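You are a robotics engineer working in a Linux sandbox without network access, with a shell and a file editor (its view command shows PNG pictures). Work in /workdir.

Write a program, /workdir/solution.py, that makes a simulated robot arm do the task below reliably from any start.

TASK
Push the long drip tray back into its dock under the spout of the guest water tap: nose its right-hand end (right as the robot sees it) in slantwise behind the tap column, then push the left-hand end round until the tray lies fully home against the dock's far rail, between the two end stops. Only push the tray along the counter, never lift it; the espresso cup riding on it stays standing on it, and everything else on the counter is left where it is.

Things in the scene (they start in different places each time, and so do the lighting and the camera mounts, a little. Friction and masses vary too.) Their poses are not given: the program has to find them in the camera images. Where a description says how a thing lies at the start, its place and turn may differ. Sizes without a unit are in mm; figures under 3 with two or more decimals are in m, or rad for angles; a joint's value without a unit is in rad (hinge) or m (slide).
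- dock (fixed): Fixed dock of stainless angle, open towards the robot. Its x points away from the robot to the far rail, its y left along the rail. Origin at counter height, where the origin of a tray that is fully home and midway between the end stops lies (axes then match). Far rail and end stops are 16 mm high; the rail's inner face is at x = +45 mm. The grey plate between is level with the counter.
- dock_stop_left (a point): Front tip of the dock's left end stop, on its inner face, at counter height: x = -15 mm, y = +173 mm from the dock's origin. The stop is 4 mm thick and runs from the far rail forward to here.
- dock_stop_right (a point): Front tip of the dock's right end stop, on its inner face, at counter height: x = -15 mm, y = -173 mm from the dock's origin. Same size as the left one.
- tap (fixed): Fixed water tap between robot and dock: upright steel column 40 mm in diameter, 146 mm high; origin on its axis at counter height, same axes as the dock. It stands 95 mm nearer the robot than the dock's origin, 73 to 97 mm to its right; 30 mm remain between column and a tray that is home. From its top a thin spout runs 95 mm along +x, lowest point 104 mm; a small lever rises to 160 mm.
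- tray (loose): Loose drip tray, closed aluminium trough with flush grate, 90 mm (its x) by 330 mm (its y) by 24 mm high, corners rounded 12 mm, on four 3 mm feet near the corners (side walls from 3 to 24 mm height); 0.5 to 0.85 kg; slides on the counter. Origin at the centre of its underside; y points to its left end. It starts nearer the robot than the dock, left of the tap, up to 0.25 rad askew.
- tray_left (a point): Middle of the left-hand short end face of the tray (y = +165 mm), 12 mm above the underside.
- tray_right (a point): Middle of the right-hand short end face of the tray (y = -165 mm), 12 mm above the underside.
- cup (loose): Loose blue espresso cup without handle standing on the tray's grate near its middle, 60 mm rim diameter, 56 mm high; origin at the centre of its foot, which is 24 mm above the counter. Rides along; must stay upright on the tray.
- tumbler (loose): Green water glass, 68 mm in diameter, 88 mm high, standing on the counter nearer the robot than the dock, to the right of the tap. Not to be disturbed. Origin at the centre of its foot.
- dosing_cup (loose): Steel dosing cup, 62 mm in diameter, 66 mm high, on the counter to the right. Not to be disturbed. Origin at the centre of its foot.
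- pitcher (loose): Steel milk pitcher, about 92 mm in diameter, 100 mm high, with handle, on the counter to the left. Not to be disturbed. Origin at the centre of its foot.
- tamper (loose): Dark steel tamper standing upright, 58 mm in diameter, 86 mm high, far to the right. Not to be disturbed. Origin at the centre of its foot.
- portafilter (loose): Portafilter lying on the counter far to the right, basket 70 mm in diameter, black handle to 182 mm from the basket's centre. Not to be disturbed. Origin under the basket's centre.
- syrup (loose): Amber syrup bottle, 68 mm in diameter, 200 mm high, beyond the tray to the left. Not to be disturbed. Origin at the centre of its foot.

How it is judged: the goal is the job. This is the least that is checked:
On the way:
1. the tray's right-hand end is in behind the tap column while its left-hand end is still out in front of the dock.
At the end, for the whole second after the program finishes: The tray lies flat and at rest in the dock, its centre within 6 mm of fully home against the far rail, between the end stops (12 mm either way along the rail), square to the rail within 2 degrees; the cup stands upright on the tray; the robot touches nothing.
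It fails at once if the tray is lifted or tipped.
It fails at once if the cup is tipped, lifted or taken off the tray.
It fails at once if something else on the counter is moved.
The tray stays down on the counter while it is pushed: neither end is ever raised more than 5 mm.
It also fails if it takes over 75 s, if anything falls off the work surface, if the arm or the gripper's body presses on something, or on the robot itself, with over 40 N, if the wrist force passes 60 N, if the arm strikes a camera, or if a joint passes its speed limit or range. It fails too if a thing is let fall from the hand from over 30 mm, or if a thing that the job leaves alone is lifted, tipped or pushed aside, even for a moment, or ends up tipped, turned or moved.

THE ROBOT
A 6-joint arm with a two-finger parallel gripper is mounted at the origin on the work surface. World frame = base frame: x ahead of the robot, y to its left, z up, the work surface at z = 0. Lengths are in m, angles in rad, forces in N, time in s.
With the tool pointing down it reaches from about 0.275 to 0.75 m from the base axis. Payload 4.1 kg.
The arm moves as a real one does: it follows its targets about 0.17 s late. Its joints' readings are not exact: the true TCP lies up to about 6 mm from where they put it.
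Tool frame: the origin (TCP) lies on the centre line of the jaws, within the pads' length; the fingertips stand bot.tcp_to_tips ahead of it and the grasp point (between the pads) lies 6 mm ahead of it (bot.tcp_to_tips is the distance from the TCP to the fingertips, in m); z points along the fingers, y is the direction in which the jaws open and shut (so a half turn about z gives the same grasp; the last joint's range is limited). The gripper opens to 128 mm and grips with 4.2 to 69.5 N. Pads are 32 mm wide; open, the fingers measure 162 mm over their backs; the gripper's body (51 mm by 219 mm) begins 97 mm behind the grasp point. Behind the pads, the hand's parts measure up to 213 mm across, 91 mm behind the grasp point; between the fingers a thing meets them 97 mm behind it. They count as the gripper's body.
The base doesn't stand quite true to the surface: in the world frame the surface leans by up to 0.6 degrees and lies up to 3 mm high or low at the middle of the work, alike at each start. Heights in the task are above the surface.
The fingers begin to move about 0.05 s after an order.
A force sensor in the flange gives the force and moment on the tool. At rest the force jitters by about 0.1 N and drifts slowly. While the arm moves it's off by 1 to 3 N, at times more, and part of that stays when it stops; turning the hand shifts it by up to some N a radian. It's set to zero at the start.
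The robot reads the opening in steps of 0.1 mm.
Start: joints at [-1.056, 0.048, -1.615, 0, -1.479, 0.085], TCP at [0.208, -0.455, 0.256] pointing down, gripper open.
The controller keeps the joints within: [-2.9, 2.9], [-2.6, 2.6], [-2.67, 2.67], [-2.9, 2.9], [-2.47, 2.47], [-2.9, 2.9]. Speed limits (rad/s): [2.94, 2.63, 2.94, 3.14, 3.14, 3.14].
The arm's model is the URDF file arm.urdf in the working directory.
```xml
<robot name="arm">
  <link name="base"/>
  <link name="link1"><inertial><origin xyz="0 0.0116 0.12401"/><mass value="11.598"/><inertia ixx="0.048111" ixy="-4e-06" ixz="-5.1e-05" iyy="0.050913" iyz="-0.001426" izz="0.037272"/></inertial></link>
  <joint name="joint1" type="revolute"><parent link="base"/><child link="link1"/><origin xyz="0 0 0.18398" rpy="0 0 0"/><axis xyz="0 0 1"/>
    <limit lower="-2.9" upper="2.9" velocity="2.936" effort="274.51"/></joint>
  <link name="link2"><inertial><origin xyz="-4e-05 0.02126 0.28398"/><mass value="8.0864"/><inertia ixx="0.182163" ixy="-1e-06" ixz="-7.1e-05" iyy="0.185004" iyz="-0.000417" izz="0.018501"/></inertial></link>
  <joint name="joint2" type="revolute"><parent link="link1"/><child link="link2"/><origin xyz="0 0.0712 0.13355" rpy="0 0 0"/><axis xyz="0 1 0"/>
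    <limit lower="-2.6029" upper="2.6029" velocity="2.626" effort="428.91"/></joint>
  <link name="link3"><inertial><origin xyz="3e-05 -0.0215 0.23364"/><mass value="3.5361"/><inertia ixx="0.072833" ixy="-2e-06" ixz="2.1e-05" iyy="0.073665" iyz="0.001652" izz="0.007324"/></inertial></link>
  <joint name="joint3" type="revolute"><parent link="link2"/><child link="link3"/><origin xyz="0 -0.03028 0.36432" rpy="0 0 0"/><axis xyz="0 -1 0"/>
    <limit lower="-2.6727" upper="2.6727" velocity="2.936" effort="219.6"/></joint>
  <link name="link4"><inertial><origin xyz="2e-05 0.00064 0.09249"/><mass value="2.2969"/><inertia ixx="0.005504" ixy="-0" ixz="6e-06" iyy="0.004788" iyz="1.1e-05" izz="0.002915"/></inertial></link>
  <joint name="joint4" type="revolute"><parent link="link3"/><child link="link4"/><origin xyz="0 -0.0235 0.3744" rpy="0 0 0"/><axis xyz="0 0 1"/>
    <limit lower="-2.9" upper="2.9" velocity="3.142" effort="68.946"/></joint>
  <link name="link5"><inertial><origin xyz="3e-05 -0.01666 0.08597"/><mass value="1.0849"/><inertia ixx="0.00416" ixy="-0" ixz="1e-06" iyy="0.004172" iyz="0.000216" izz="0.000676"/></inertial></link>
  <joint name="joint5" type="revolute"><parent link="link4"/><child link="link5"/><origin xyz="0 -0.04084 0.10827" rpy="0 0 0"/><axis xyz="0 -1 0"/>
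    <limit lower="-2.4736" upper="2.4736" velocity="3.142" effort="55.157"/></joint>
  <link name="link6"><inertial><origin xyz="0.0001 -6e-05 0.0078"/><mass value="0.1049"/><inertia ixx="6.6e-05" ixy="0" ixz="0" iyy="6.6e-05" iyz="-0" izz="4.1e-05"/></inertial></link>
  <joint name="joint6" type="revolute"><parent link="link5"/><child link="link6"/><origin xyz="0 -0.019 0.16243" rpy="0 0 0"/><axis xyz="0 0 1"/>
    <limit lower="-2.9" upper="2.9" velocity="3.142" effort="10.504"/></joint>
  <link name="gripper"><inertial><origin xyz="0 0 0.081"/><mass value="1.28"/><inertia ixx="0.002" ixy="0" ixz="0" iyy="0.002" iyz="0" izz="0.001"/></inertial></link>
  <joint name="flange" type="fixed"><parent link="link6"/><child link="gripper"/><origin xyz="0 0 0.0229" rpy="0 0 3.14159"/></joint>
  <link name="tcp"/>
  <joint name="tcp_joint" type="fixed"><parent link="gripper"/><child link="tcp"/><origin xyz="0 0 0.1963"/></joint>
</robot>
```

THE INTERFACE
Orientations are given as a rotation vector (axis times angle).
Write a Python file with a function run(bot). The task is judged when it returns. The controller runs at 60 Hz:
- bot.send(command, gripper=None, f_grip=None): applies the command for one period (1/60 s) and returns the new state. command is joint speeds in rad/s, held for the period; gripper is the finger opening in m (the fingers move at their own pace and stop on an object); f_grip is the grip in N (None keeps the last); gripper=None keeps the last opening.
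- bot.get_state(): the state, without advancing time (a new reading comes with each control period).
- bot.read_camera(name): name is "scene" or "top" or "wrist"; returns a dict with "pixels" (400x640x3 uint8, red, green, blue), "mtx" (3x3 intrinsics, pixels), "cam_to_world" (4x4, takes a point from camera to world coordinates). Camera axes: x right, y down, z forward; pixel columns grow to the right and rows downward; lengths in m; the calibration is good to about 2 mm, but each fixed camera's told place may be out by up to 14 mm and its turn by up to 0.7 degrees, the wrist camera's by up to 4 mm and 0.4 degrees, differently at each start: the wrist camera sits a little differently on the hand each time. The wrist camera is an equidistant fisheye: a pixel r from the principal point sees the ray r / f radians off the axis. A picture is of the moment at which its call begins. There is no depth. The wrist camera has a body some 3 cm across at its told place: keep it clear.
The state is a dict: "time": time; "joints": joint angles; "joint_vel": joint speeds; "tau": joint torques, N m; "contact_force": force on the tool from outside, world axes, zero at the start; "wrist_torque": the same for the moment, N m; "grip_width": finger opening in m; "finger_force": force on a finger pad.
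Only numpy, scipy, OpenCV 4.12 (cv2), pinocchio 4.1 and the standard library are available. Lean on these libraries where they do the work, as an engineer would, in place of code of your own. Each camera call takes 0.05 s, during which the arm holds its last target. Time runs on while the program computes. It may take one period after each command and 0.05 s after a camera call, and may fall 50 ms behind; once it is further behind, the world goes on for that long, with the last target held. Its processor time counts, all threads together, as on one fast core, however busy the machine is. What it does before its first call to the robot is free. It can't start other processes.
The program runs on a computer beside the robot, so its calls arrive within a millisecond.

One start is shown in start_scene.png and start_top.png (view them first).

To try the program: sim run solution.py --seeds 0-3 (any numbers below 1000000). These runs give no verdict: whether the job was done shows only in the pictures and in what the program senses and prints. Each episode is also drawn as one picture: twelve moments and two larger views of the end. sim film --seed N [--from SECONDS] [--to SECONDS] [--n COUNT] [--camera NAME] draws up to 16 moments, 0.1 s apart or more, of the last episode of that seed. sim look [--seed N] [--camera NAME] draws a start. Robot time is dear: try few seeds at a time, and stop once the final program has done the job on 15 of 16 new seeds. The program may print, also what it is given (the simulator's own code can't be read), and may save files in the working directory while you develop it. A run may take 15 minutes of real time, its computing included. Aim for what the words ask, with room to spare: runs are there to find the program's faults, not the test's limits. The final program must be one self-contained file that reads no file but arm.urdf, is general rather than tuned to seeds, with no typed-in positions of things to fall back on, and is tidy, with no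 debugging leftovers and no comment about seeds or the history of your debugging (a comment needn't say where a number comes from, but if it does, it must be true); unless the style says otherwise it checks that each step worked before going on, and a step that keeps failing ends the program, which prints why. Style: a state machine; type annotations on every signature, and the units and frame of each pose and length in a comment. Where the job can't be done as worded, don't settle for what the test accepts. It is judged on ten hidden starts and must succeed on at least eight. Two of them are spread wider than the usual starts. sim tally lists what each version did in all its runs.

View /workdir/start_scene.png

View /workdir/start_top.png

```bash
cd /workdir; ls -la; sim --help; sim run --help; sim look --help; sim film --help; nproc; python3 -V
```

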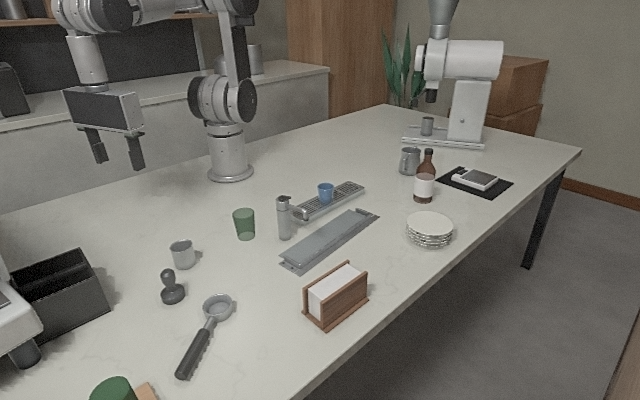

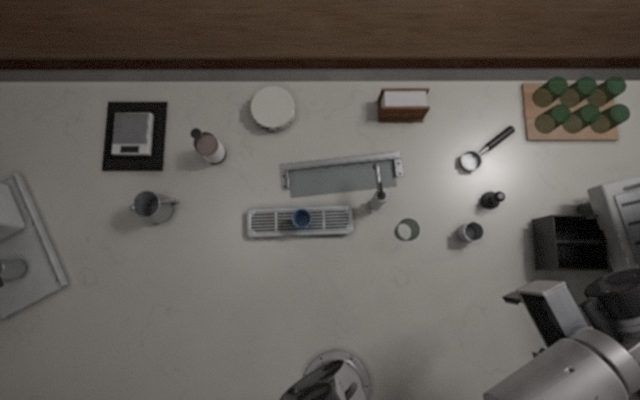

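```text
total 680
drwxr-xr-x  3 agent agent   4096 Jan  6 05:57 .
drwxr-xr-x 23 root  root    4096 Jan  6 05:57 ..
-rw-r--r--  1 agent agent   3057 Jan  1  1970 arm.urdf
drwxr-xr-x  2 agent agent   4096 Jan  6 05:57 pics
-rw-r--r--  1 agent agent 370232 Jan  1  1970 start_scene.png
-rw-r--r--  1 agent agent 306464 Jan  1  1970 start_top.png
usage: sim [-h] {run,look,film,tally} ...

positional arguments:
  {run,look,film,tally}

options:
  -h, --help            show this help message and exit
usage: sim run [-h] [--seeds SEEDS] [--film] program

positional arguments:
  program

options:
  -h, --help     show this help message and exit
  --seeds SEEDS
  --film
usage: sim look [-h] [--seed SEED] [--camera CAMERA]

options:
  -h, --help       show this help message and exit
  --seed SEED
  --camera CAMERA
usage: sim film [-h] [--seed SEED] [--from START] [--to STOP] [--n N]
                [--camera CAMERA]

options:
  -h, --help       show this help message and exit
  --seed SEED
  --from START
  --to STOP
  --n N
  --camera CAMERA
4
Python 3.13.15
```

```bash
cd /workdir; for s in 1 2 3 4 5 6; do sim look --seed $s --camera top; done; sim look --seed 1 --camera wrist; sim look --seed 1; ls pics; sim tally
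```

```text
picture: /workdir/pics/look_1.png
picture: /workdir/pics/look_2.png
picture: /workdir/pics/look_3.png
picture: /workdir/pics/look_4.png
picture: /workdir/pics/look_5.png
picture: /workdir/pics/look_6.png
picture: /workdir/pics/look_7.png
picture: /workdir/pics/look_8.png
look_1.png
look_2.png
look_3.png
look_4.png
look_5.png
look_6.png
look_7.png
look_8.png
no runs yet
```

```bash
cd /workdir; python3 -c "
import cv2,numpy as np
im=[cv2.imread(f'pics/look_{i}.png') for i in range(1,9)]
print([i.shape for i in im])
cv2.imwrite('m.png',np.vstack([np.hstack(im[i:i+2]) for i in (0,2,4,6)]))"
```

View /workdir/m.png

```text
[(400, 640, 3), (400, 640, 3), (400, 640, 3), (400, 640, 3), (400, 640, 3), (400, 640, 3), (400, 640, 3), (400, 640, 3)]
```

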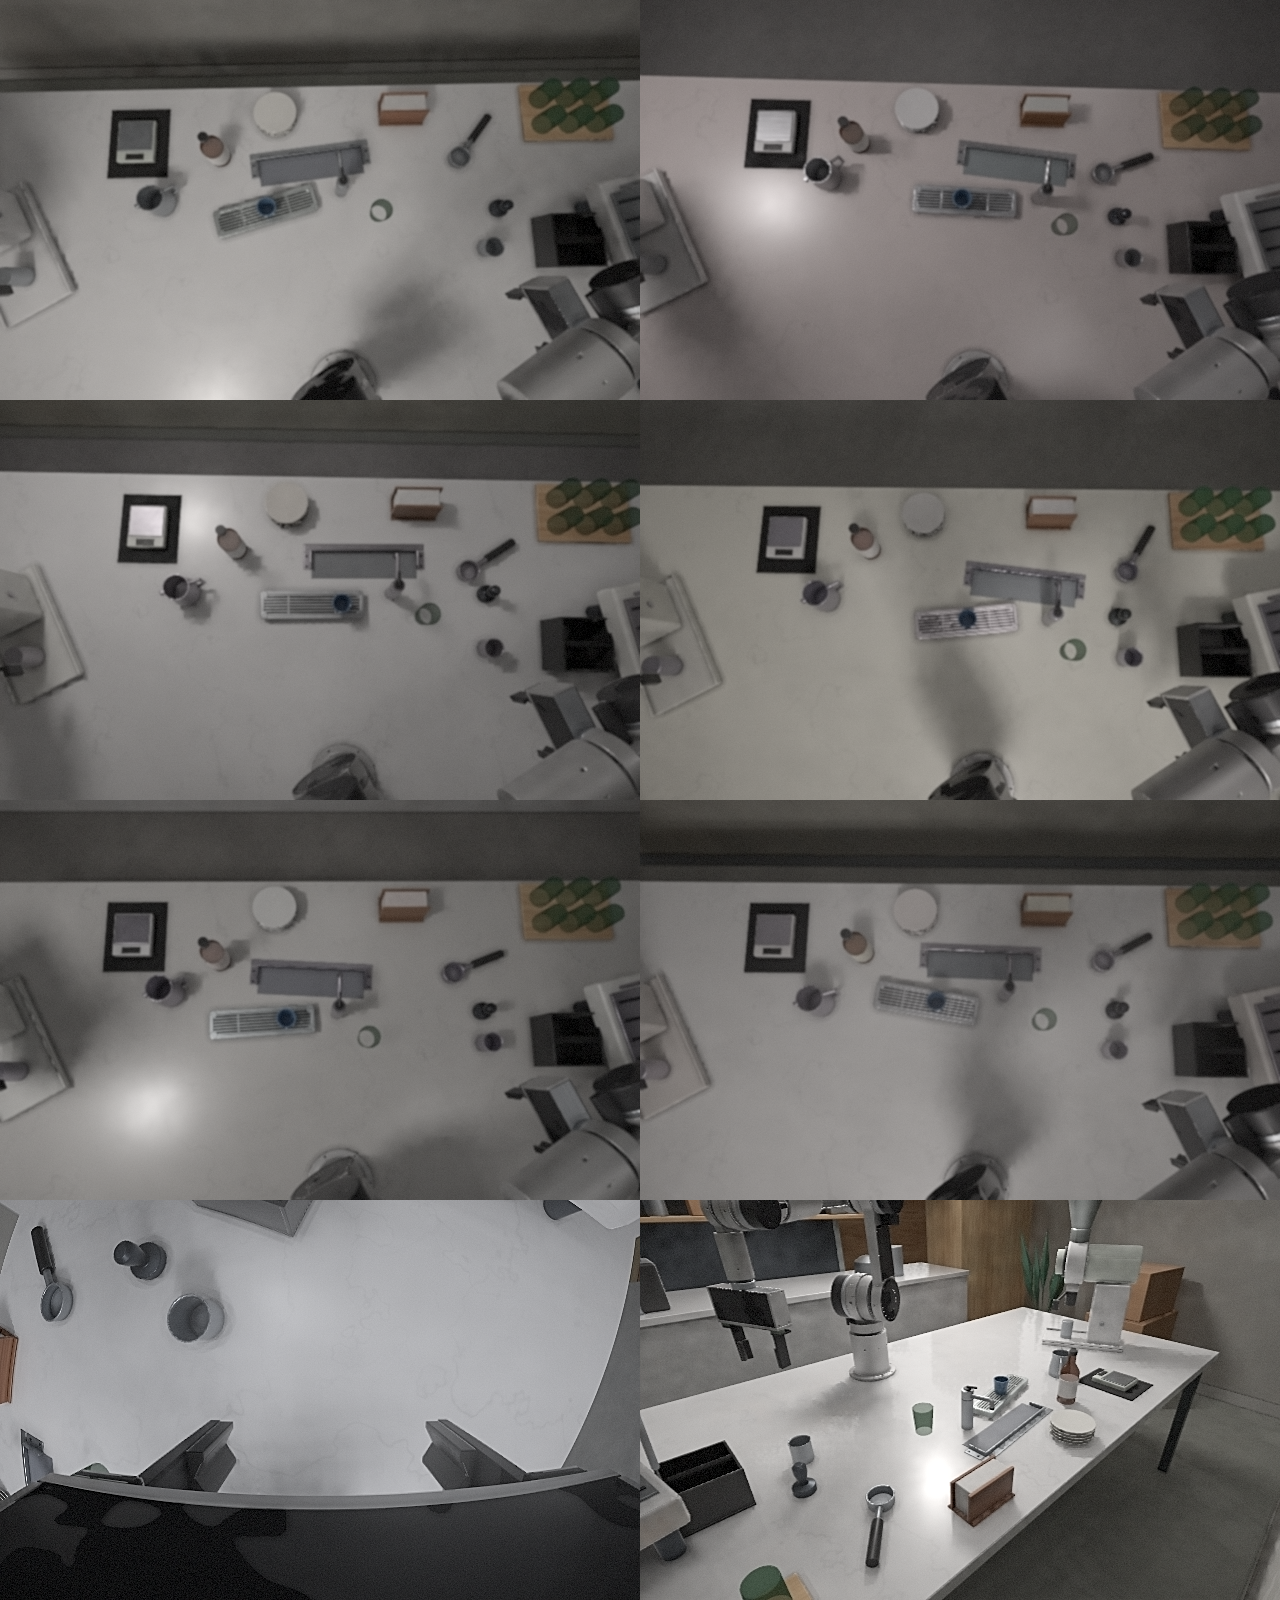

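```bash
mkdir -p /workdir/dev && cd /workdir; cat > dev/probe0.py <<'E'
import numpy as np, pinocchio as pin, pickle
from scipy.spatial.transform import Rotation as Ro
np.set_printoptions(precision=4,suppress=True)
M=pin.buildModelFromUrdf('arm.urdf');D=M.createData();F=M.getFrameId('tcp')
def fk(q):
    pin.framesForwardKinematics(M,D,q);return D.oMf[F].homogeneous.copy()
def ik(T,q):
    q=q.copy()
    for i in range(100):
        C=fk(q);e=np.r_[T[:3,3]-C[:3,3],pin.log3(T[:3,:3]@C[:3,:3].T)]
        if np.abs(e).max()<1e-6:break
        J=pin.computeFrameJacobian(M,D,q,F,pin.LOCAL_WORLD_ALIGNED)
        d=np.linalg.solve(J.T@J+1e-5*np.eye(6),J.T@e);q+=d*min(1,.3/np.abs(d).max())
    return q
def pose(x,y,z,yaw):
    T=np.eye(4);T[:3,:3]=Ro.from_euler('z',yaw).as_matrix()@np.diag([1,-1,-1]);T[:3,3]=x,y,z;return T
def run(bot):
    s=bot.get_state();q=np.array(s['joints']);T=fk(q);print(T,bot.tcp_to_tips,s)
    out={}
    for n in('top','scene','wrist'):
        c=bot.read_camera(n);out[n]=c;print(n,c['mtx'],c['cam_to_world'],sep='\n')
    X=np.linalg.inv(T)@out['wrist']['cam_to_world'];print(X)
    y0=0 if X[0,3]>0 else np.pi
    for k,(p,g) in enumerate([((.42,.05,.27,y0),0),((.45,.05,.19,y0),0.0),((.52,0.05,.25,y0+1.57),0.06),((.52,0.15,.25,y0-1.57),0.128)]):
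        q1=ik(pose(*p),q);print(q1)
        n=int(60*max(1,np.abs(q1-q).max()/1.0));t=np.linspace(0,1,n+1);sm=t*t*(3-2*t)
        for d in np.diff(sm): s=bot.send((q1-q)*d*60,gripper=g)
        for i in range(50):
            s=bot.send(np.zeros(6))
            if k==0 and i%5==0:print(i,np.array(s['joints'])-q1,s['contact_force'])
        q=q1
        out[k]=bot.read_camera('wrist');out[k]['q']=s['joints'];out[f'top{k}']=bot.read_camera('top');out[f'scene{k}']=bot.read_camera('scene')
    pickle.dump(out,open('dev/p0.pkl','wb'))
E
sim run dev/probe0.py --seeds 6
python3 -c "
import pickle,cv2,numpy as np
o=pickle.load(open('dev/p0.pkl','rb'))
im=[cv2.resize(o[k]['pixels'][...,::-1],None,fx=1.5,fy=1.5,interpolation=cv2.INTER_CUBIC) for k in (0,1,2,3,'top1','scene1')]
cv2.imwrite('m.png',np.vstack([np.hstack(im[i:i+2]) for i in (0,2,4)]))"
```

View /workdir/m.png

```text
seed 6: ran (12.55 s)
  peaks (forces smoothed over 0.04 s; joint_speed as a share of its limit): {'wrist_N': 2.43, 'joint_speed': 0.51}
  printed:
    [[ 0.4167 -0.9091 -0.0001  0.2083]
     [-0.9091 -0.4167  0.0004 -0.4545]
     [-0.0004 -0.     -1.      0.2553]
     [ 0.      0.      0.      1.    ]] 0.017 {'time': 0.0, 'joints': array([-1.0561,  0.0486, -1.6145,  0.0001, -1.4789,  0.0849]), 'joint_vel': array([-0.0003,  0.0006,  0.0003, -0.0004, -0.0006,  0.0003]), 'tau': array([ -0.0282, -33.2748,  32.0491,  -1.3897,  -0.0182,   0.0025]), 'contact_force': array([0., 0., 0.]), 'wrist_torque': array([ 0.0011, -0.0059,  0.004 ]), 'finger_force': 0.0, 'grip_width': 0.128466}
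    top
    [[372.2843   0.     323.3622]
     [  0.     372.2843 211.2878]
     [  0.       0.       1.    ]]
    [[ 0.0157 -0.9901  0.1398  0.3669]
     [-0.9998 -0.0174 -0.0105  0.0496]
     [ 0.0129 -0.1396 -0.9901  1.1913]
     [ 0.      0.      0.      1.    ]]
    scene
    [[359.8439   0.     324.8014]
     [  0.     359.8439 199.636 ]
     [  0.       0.       1.    ]]
    [[ 0.6836  0.3707 -0.6287  1.3127]
     [ 0.7298 -0.3384  0.594  -0.6918]
     [ 0.0075 -0.8649 -0.5019  0.6824]
     [ 0.      0.      0.      1.    ]]
    wrist
    [[309.7069   0.     320.4564]
     [  0.     309.7069 204.3095]
     [  0.       0.       1.    ]]
    [[-0.909  -0.4068 -0.0904  0.2451]
     [-0.4167  0.8877  0.1957 -0.5118]
     [ 0.0006  0.2155 -0.9765  0.4319]
     [ 0.      0.      0.      1.    ]]
    [[ 0.0001 -0.9766 -0.2151  0.0674]
     [ 1.     -0.0001  0.0006 -0.0096]
     [-0.0006 -0.2151  0.9766 -0.1766]
     [ 0.      0.      0.      1.    ]]
    [ 0.219  -0.1687 -1.7915  0.     -1.5189  0.219 ]
    0 [-0.0509  0.0074  0.0079  0.0001  0.0026 -0.0067] [-7.3297  1.3781 -0.2762]
    5 [-0.0142  0.0009  0.0028  0.0001  0.0014 -0.003 ] [-7.6904 -0.5463  0.8277]
    10 [-0.0014 -0.0012  0.001   0.0001  0.0008 -0.0012] [-7.7192 -0.7928  0.6849]
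    15 [-0.001  -0.0008  0.001   0.0001  0.0005 -0.0005] [-6.7904 -1.8255 -0.1634]
    20 [-0.0024 -0.      0.001   0.0001  0.0003 -0.0002] [-7.1637 -1.6549 -0.2003]
    25 [-0.0031  0.0004  0.0008  0.0001  0.0002 -0.0001] [-7.3274 -1.4433 -0.1975]
    30 [-0.0031  0.0004  0.0006  0.0001  0.0002 -0.0001] [-7.748  -1.5734 -0.1727]
    35 [-0.003   0.0004  0.0003  0.0001  0.0001 -0.    ] [-7.1    -1.3777 -0.4971]
    40 [-0.0023  0.0004  0.0002  0.0001  0.0001 -0.    ] [-7.886  -1.4052 -0.142 ]
    45 [-0.0015  0.0004  0.0001  0.0001  0.0001 -0.    ] [-7.6705 -0.8332 -0.654 ]
    [ 0.2045 -0.0529 -1.853  -0.     -1.3415  0.2045]
    [ 0.1772  0.1111 -1.5593 -0.     -1.4712 -1.3928]
    [ 0.3593  0.1627 -1.5023  0.     -1.4766  1.9293]
seed 6 drawn, picture: /workdir/pics/film_1_6.png
1 run
```

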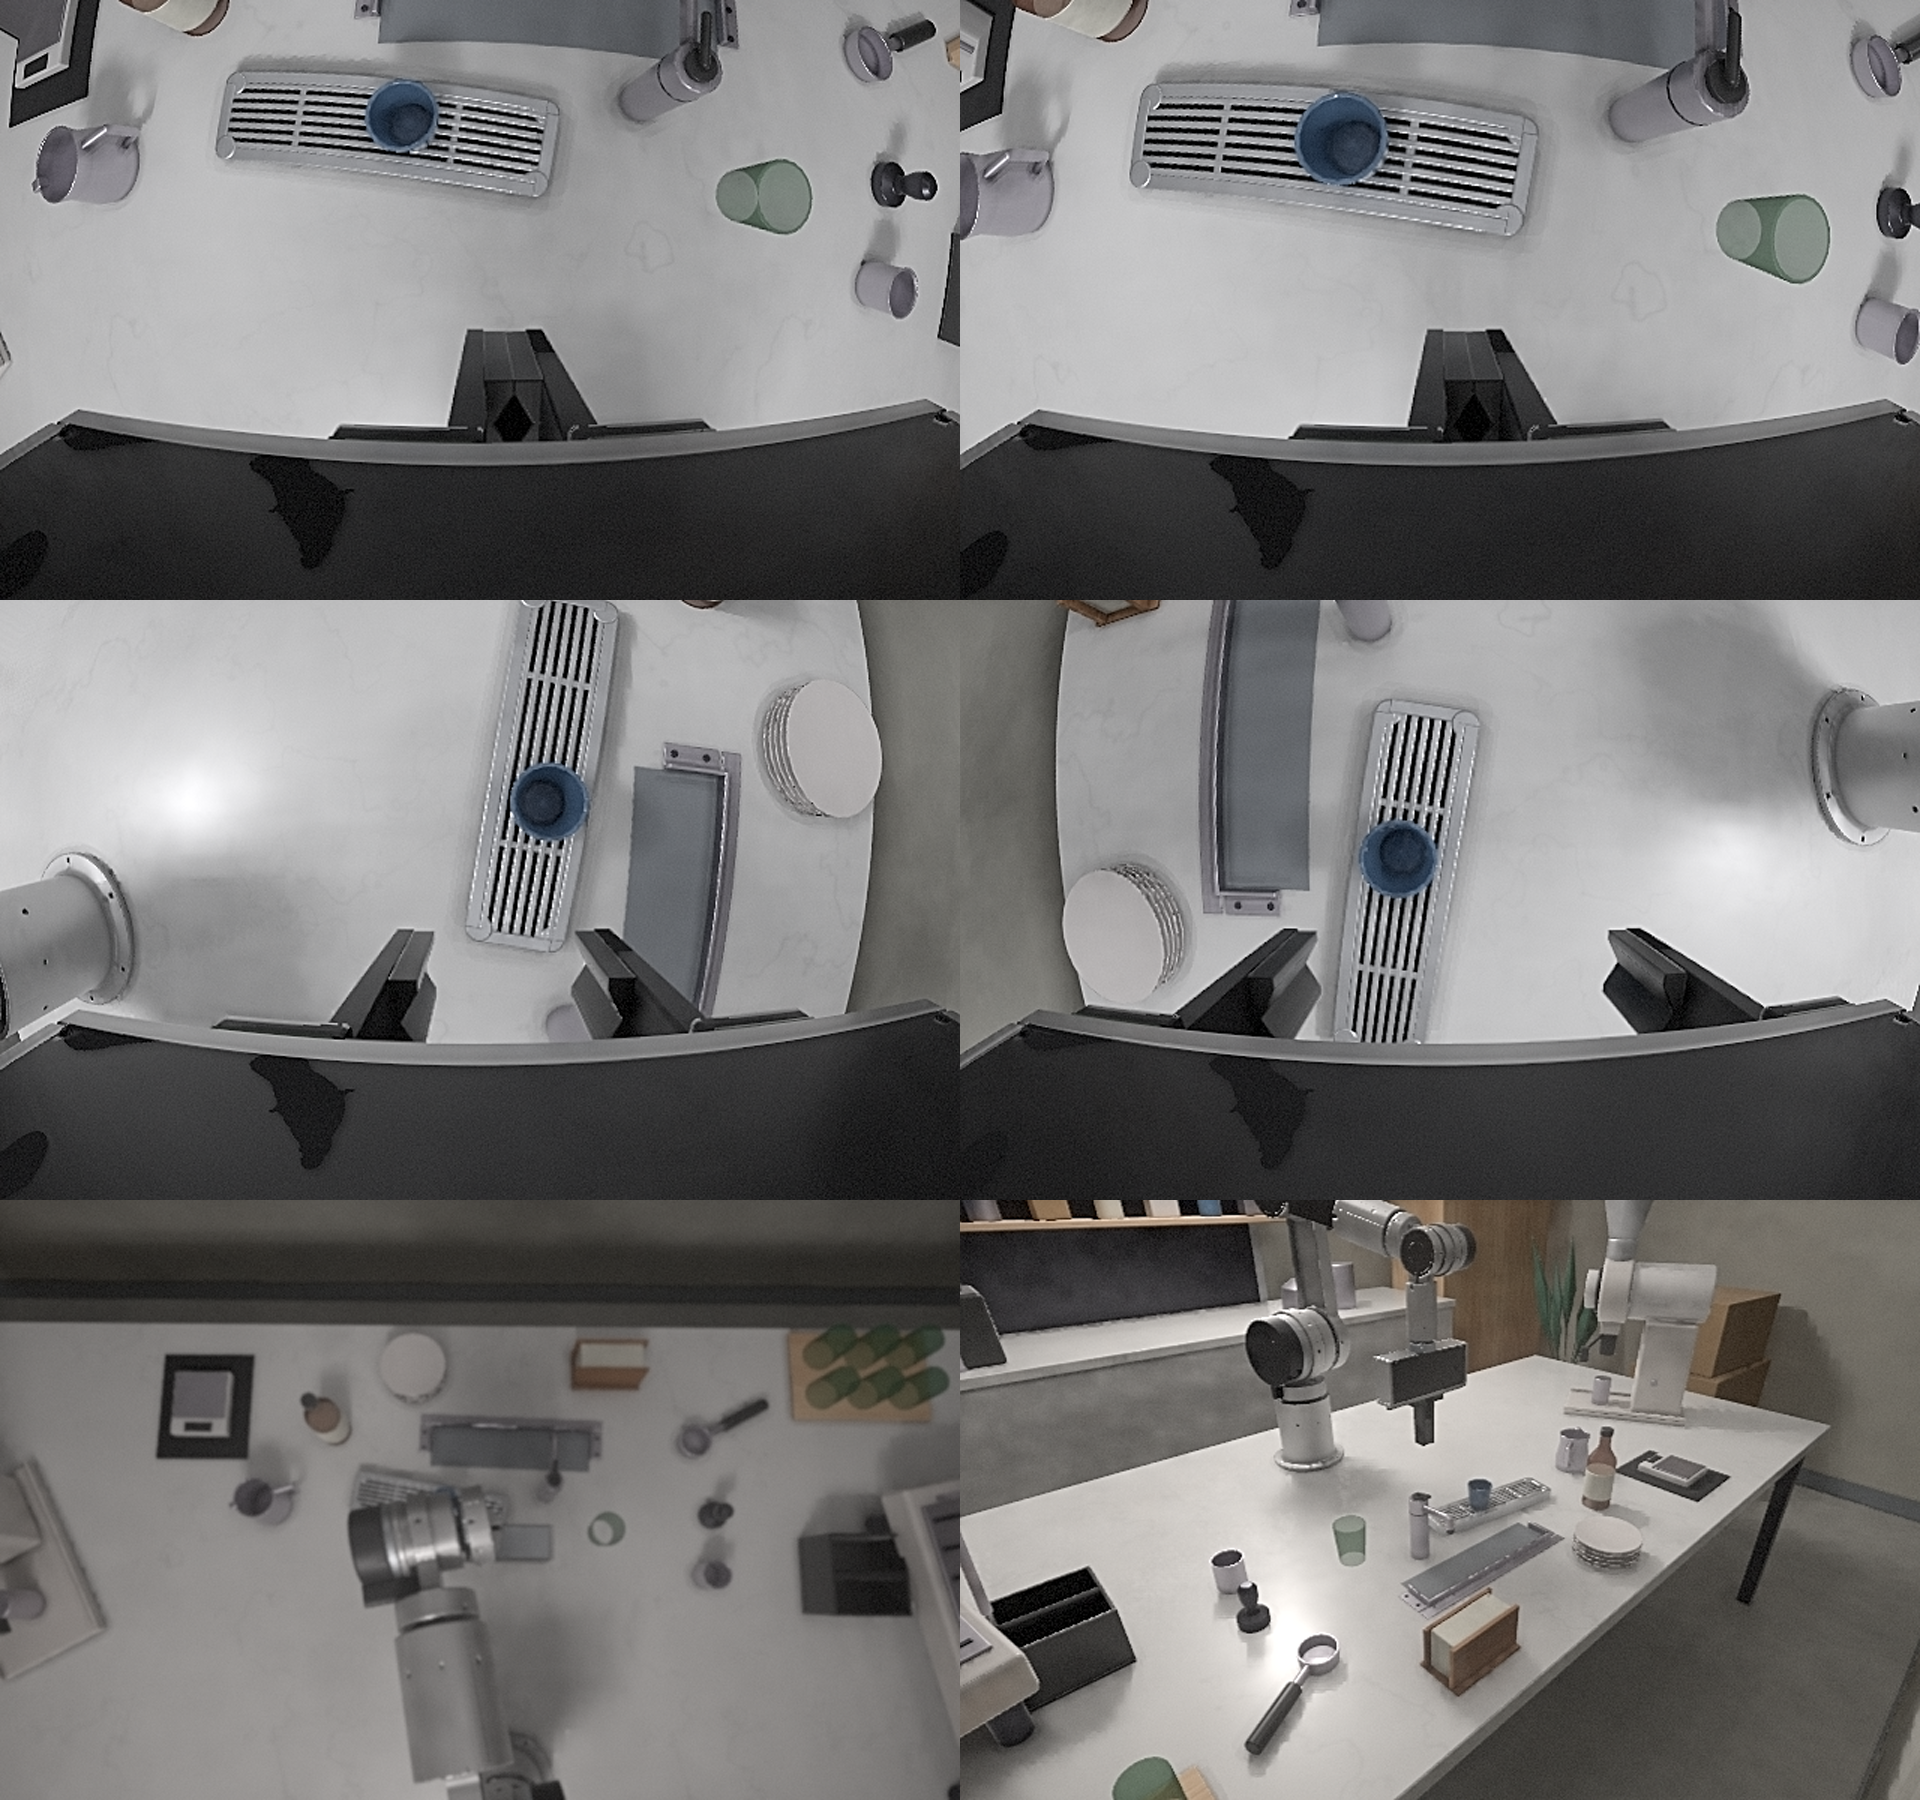

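```bash
cd /workdir; cat > dev/v.py <<'E'
import pickle,cv2,numpy as np
def proj(c,P,fish):
    T=c['cam_to_world'];K=c['mtx'];p=(P-T[:3,3])@T[:3,:3]
    if fish:
        r=np.hypot(p[...,0],p[...,1]);s=np.arctan2(r,p[...,2])/np.maximum(r,1e-9)
    else: s=1/p[...,2]
    return np.stack([K[0,0]*p[...,0]*s+K[0,2],K[1,1]*p[...,1]*s+K[1,2]],-1)
def ortho(c,pose,z,hx,hy,res,fish=True):
    x,y=np.meshgrid(np.arange(hx,-hx-1e-9,-res),np.arange(hy,-hy-1e-9,-res),indexing='ij')
    co,si=np.cos(pose[2]),np.sin(pose[2])
    P=np.stack([pose[0]+co*x-si*y,pose[1]+si*x+co*y,0*x+z],-1)
    uv=proj(c,P,fish).astype(np.float32)
    return cv2.remap(c['pixels'][...,::-1].copy(),uv[...,0],uv[...,1],cv2.INTER_CUBIC)
E
python3 -c "
import sys;sys.path.insert(0,'dev')
from v import *
o=pickle.load(open('dev/p0.pkl','rb'))
a=[ortho(o[k],(.52,.14,-.14),.024,.07,.22,.00025) for k in (1,2,3)]
cv2.imwrite('m.png',np.vstack(a))
a=[ortho(o[k],(.65,.02,-.04),.0,.08,.22,.00025) for k in (2,3)]
cv2.imwrite('m2.png',np.vstack(a))
"
```

View /workdir/m.png

View /workdir/m2.png

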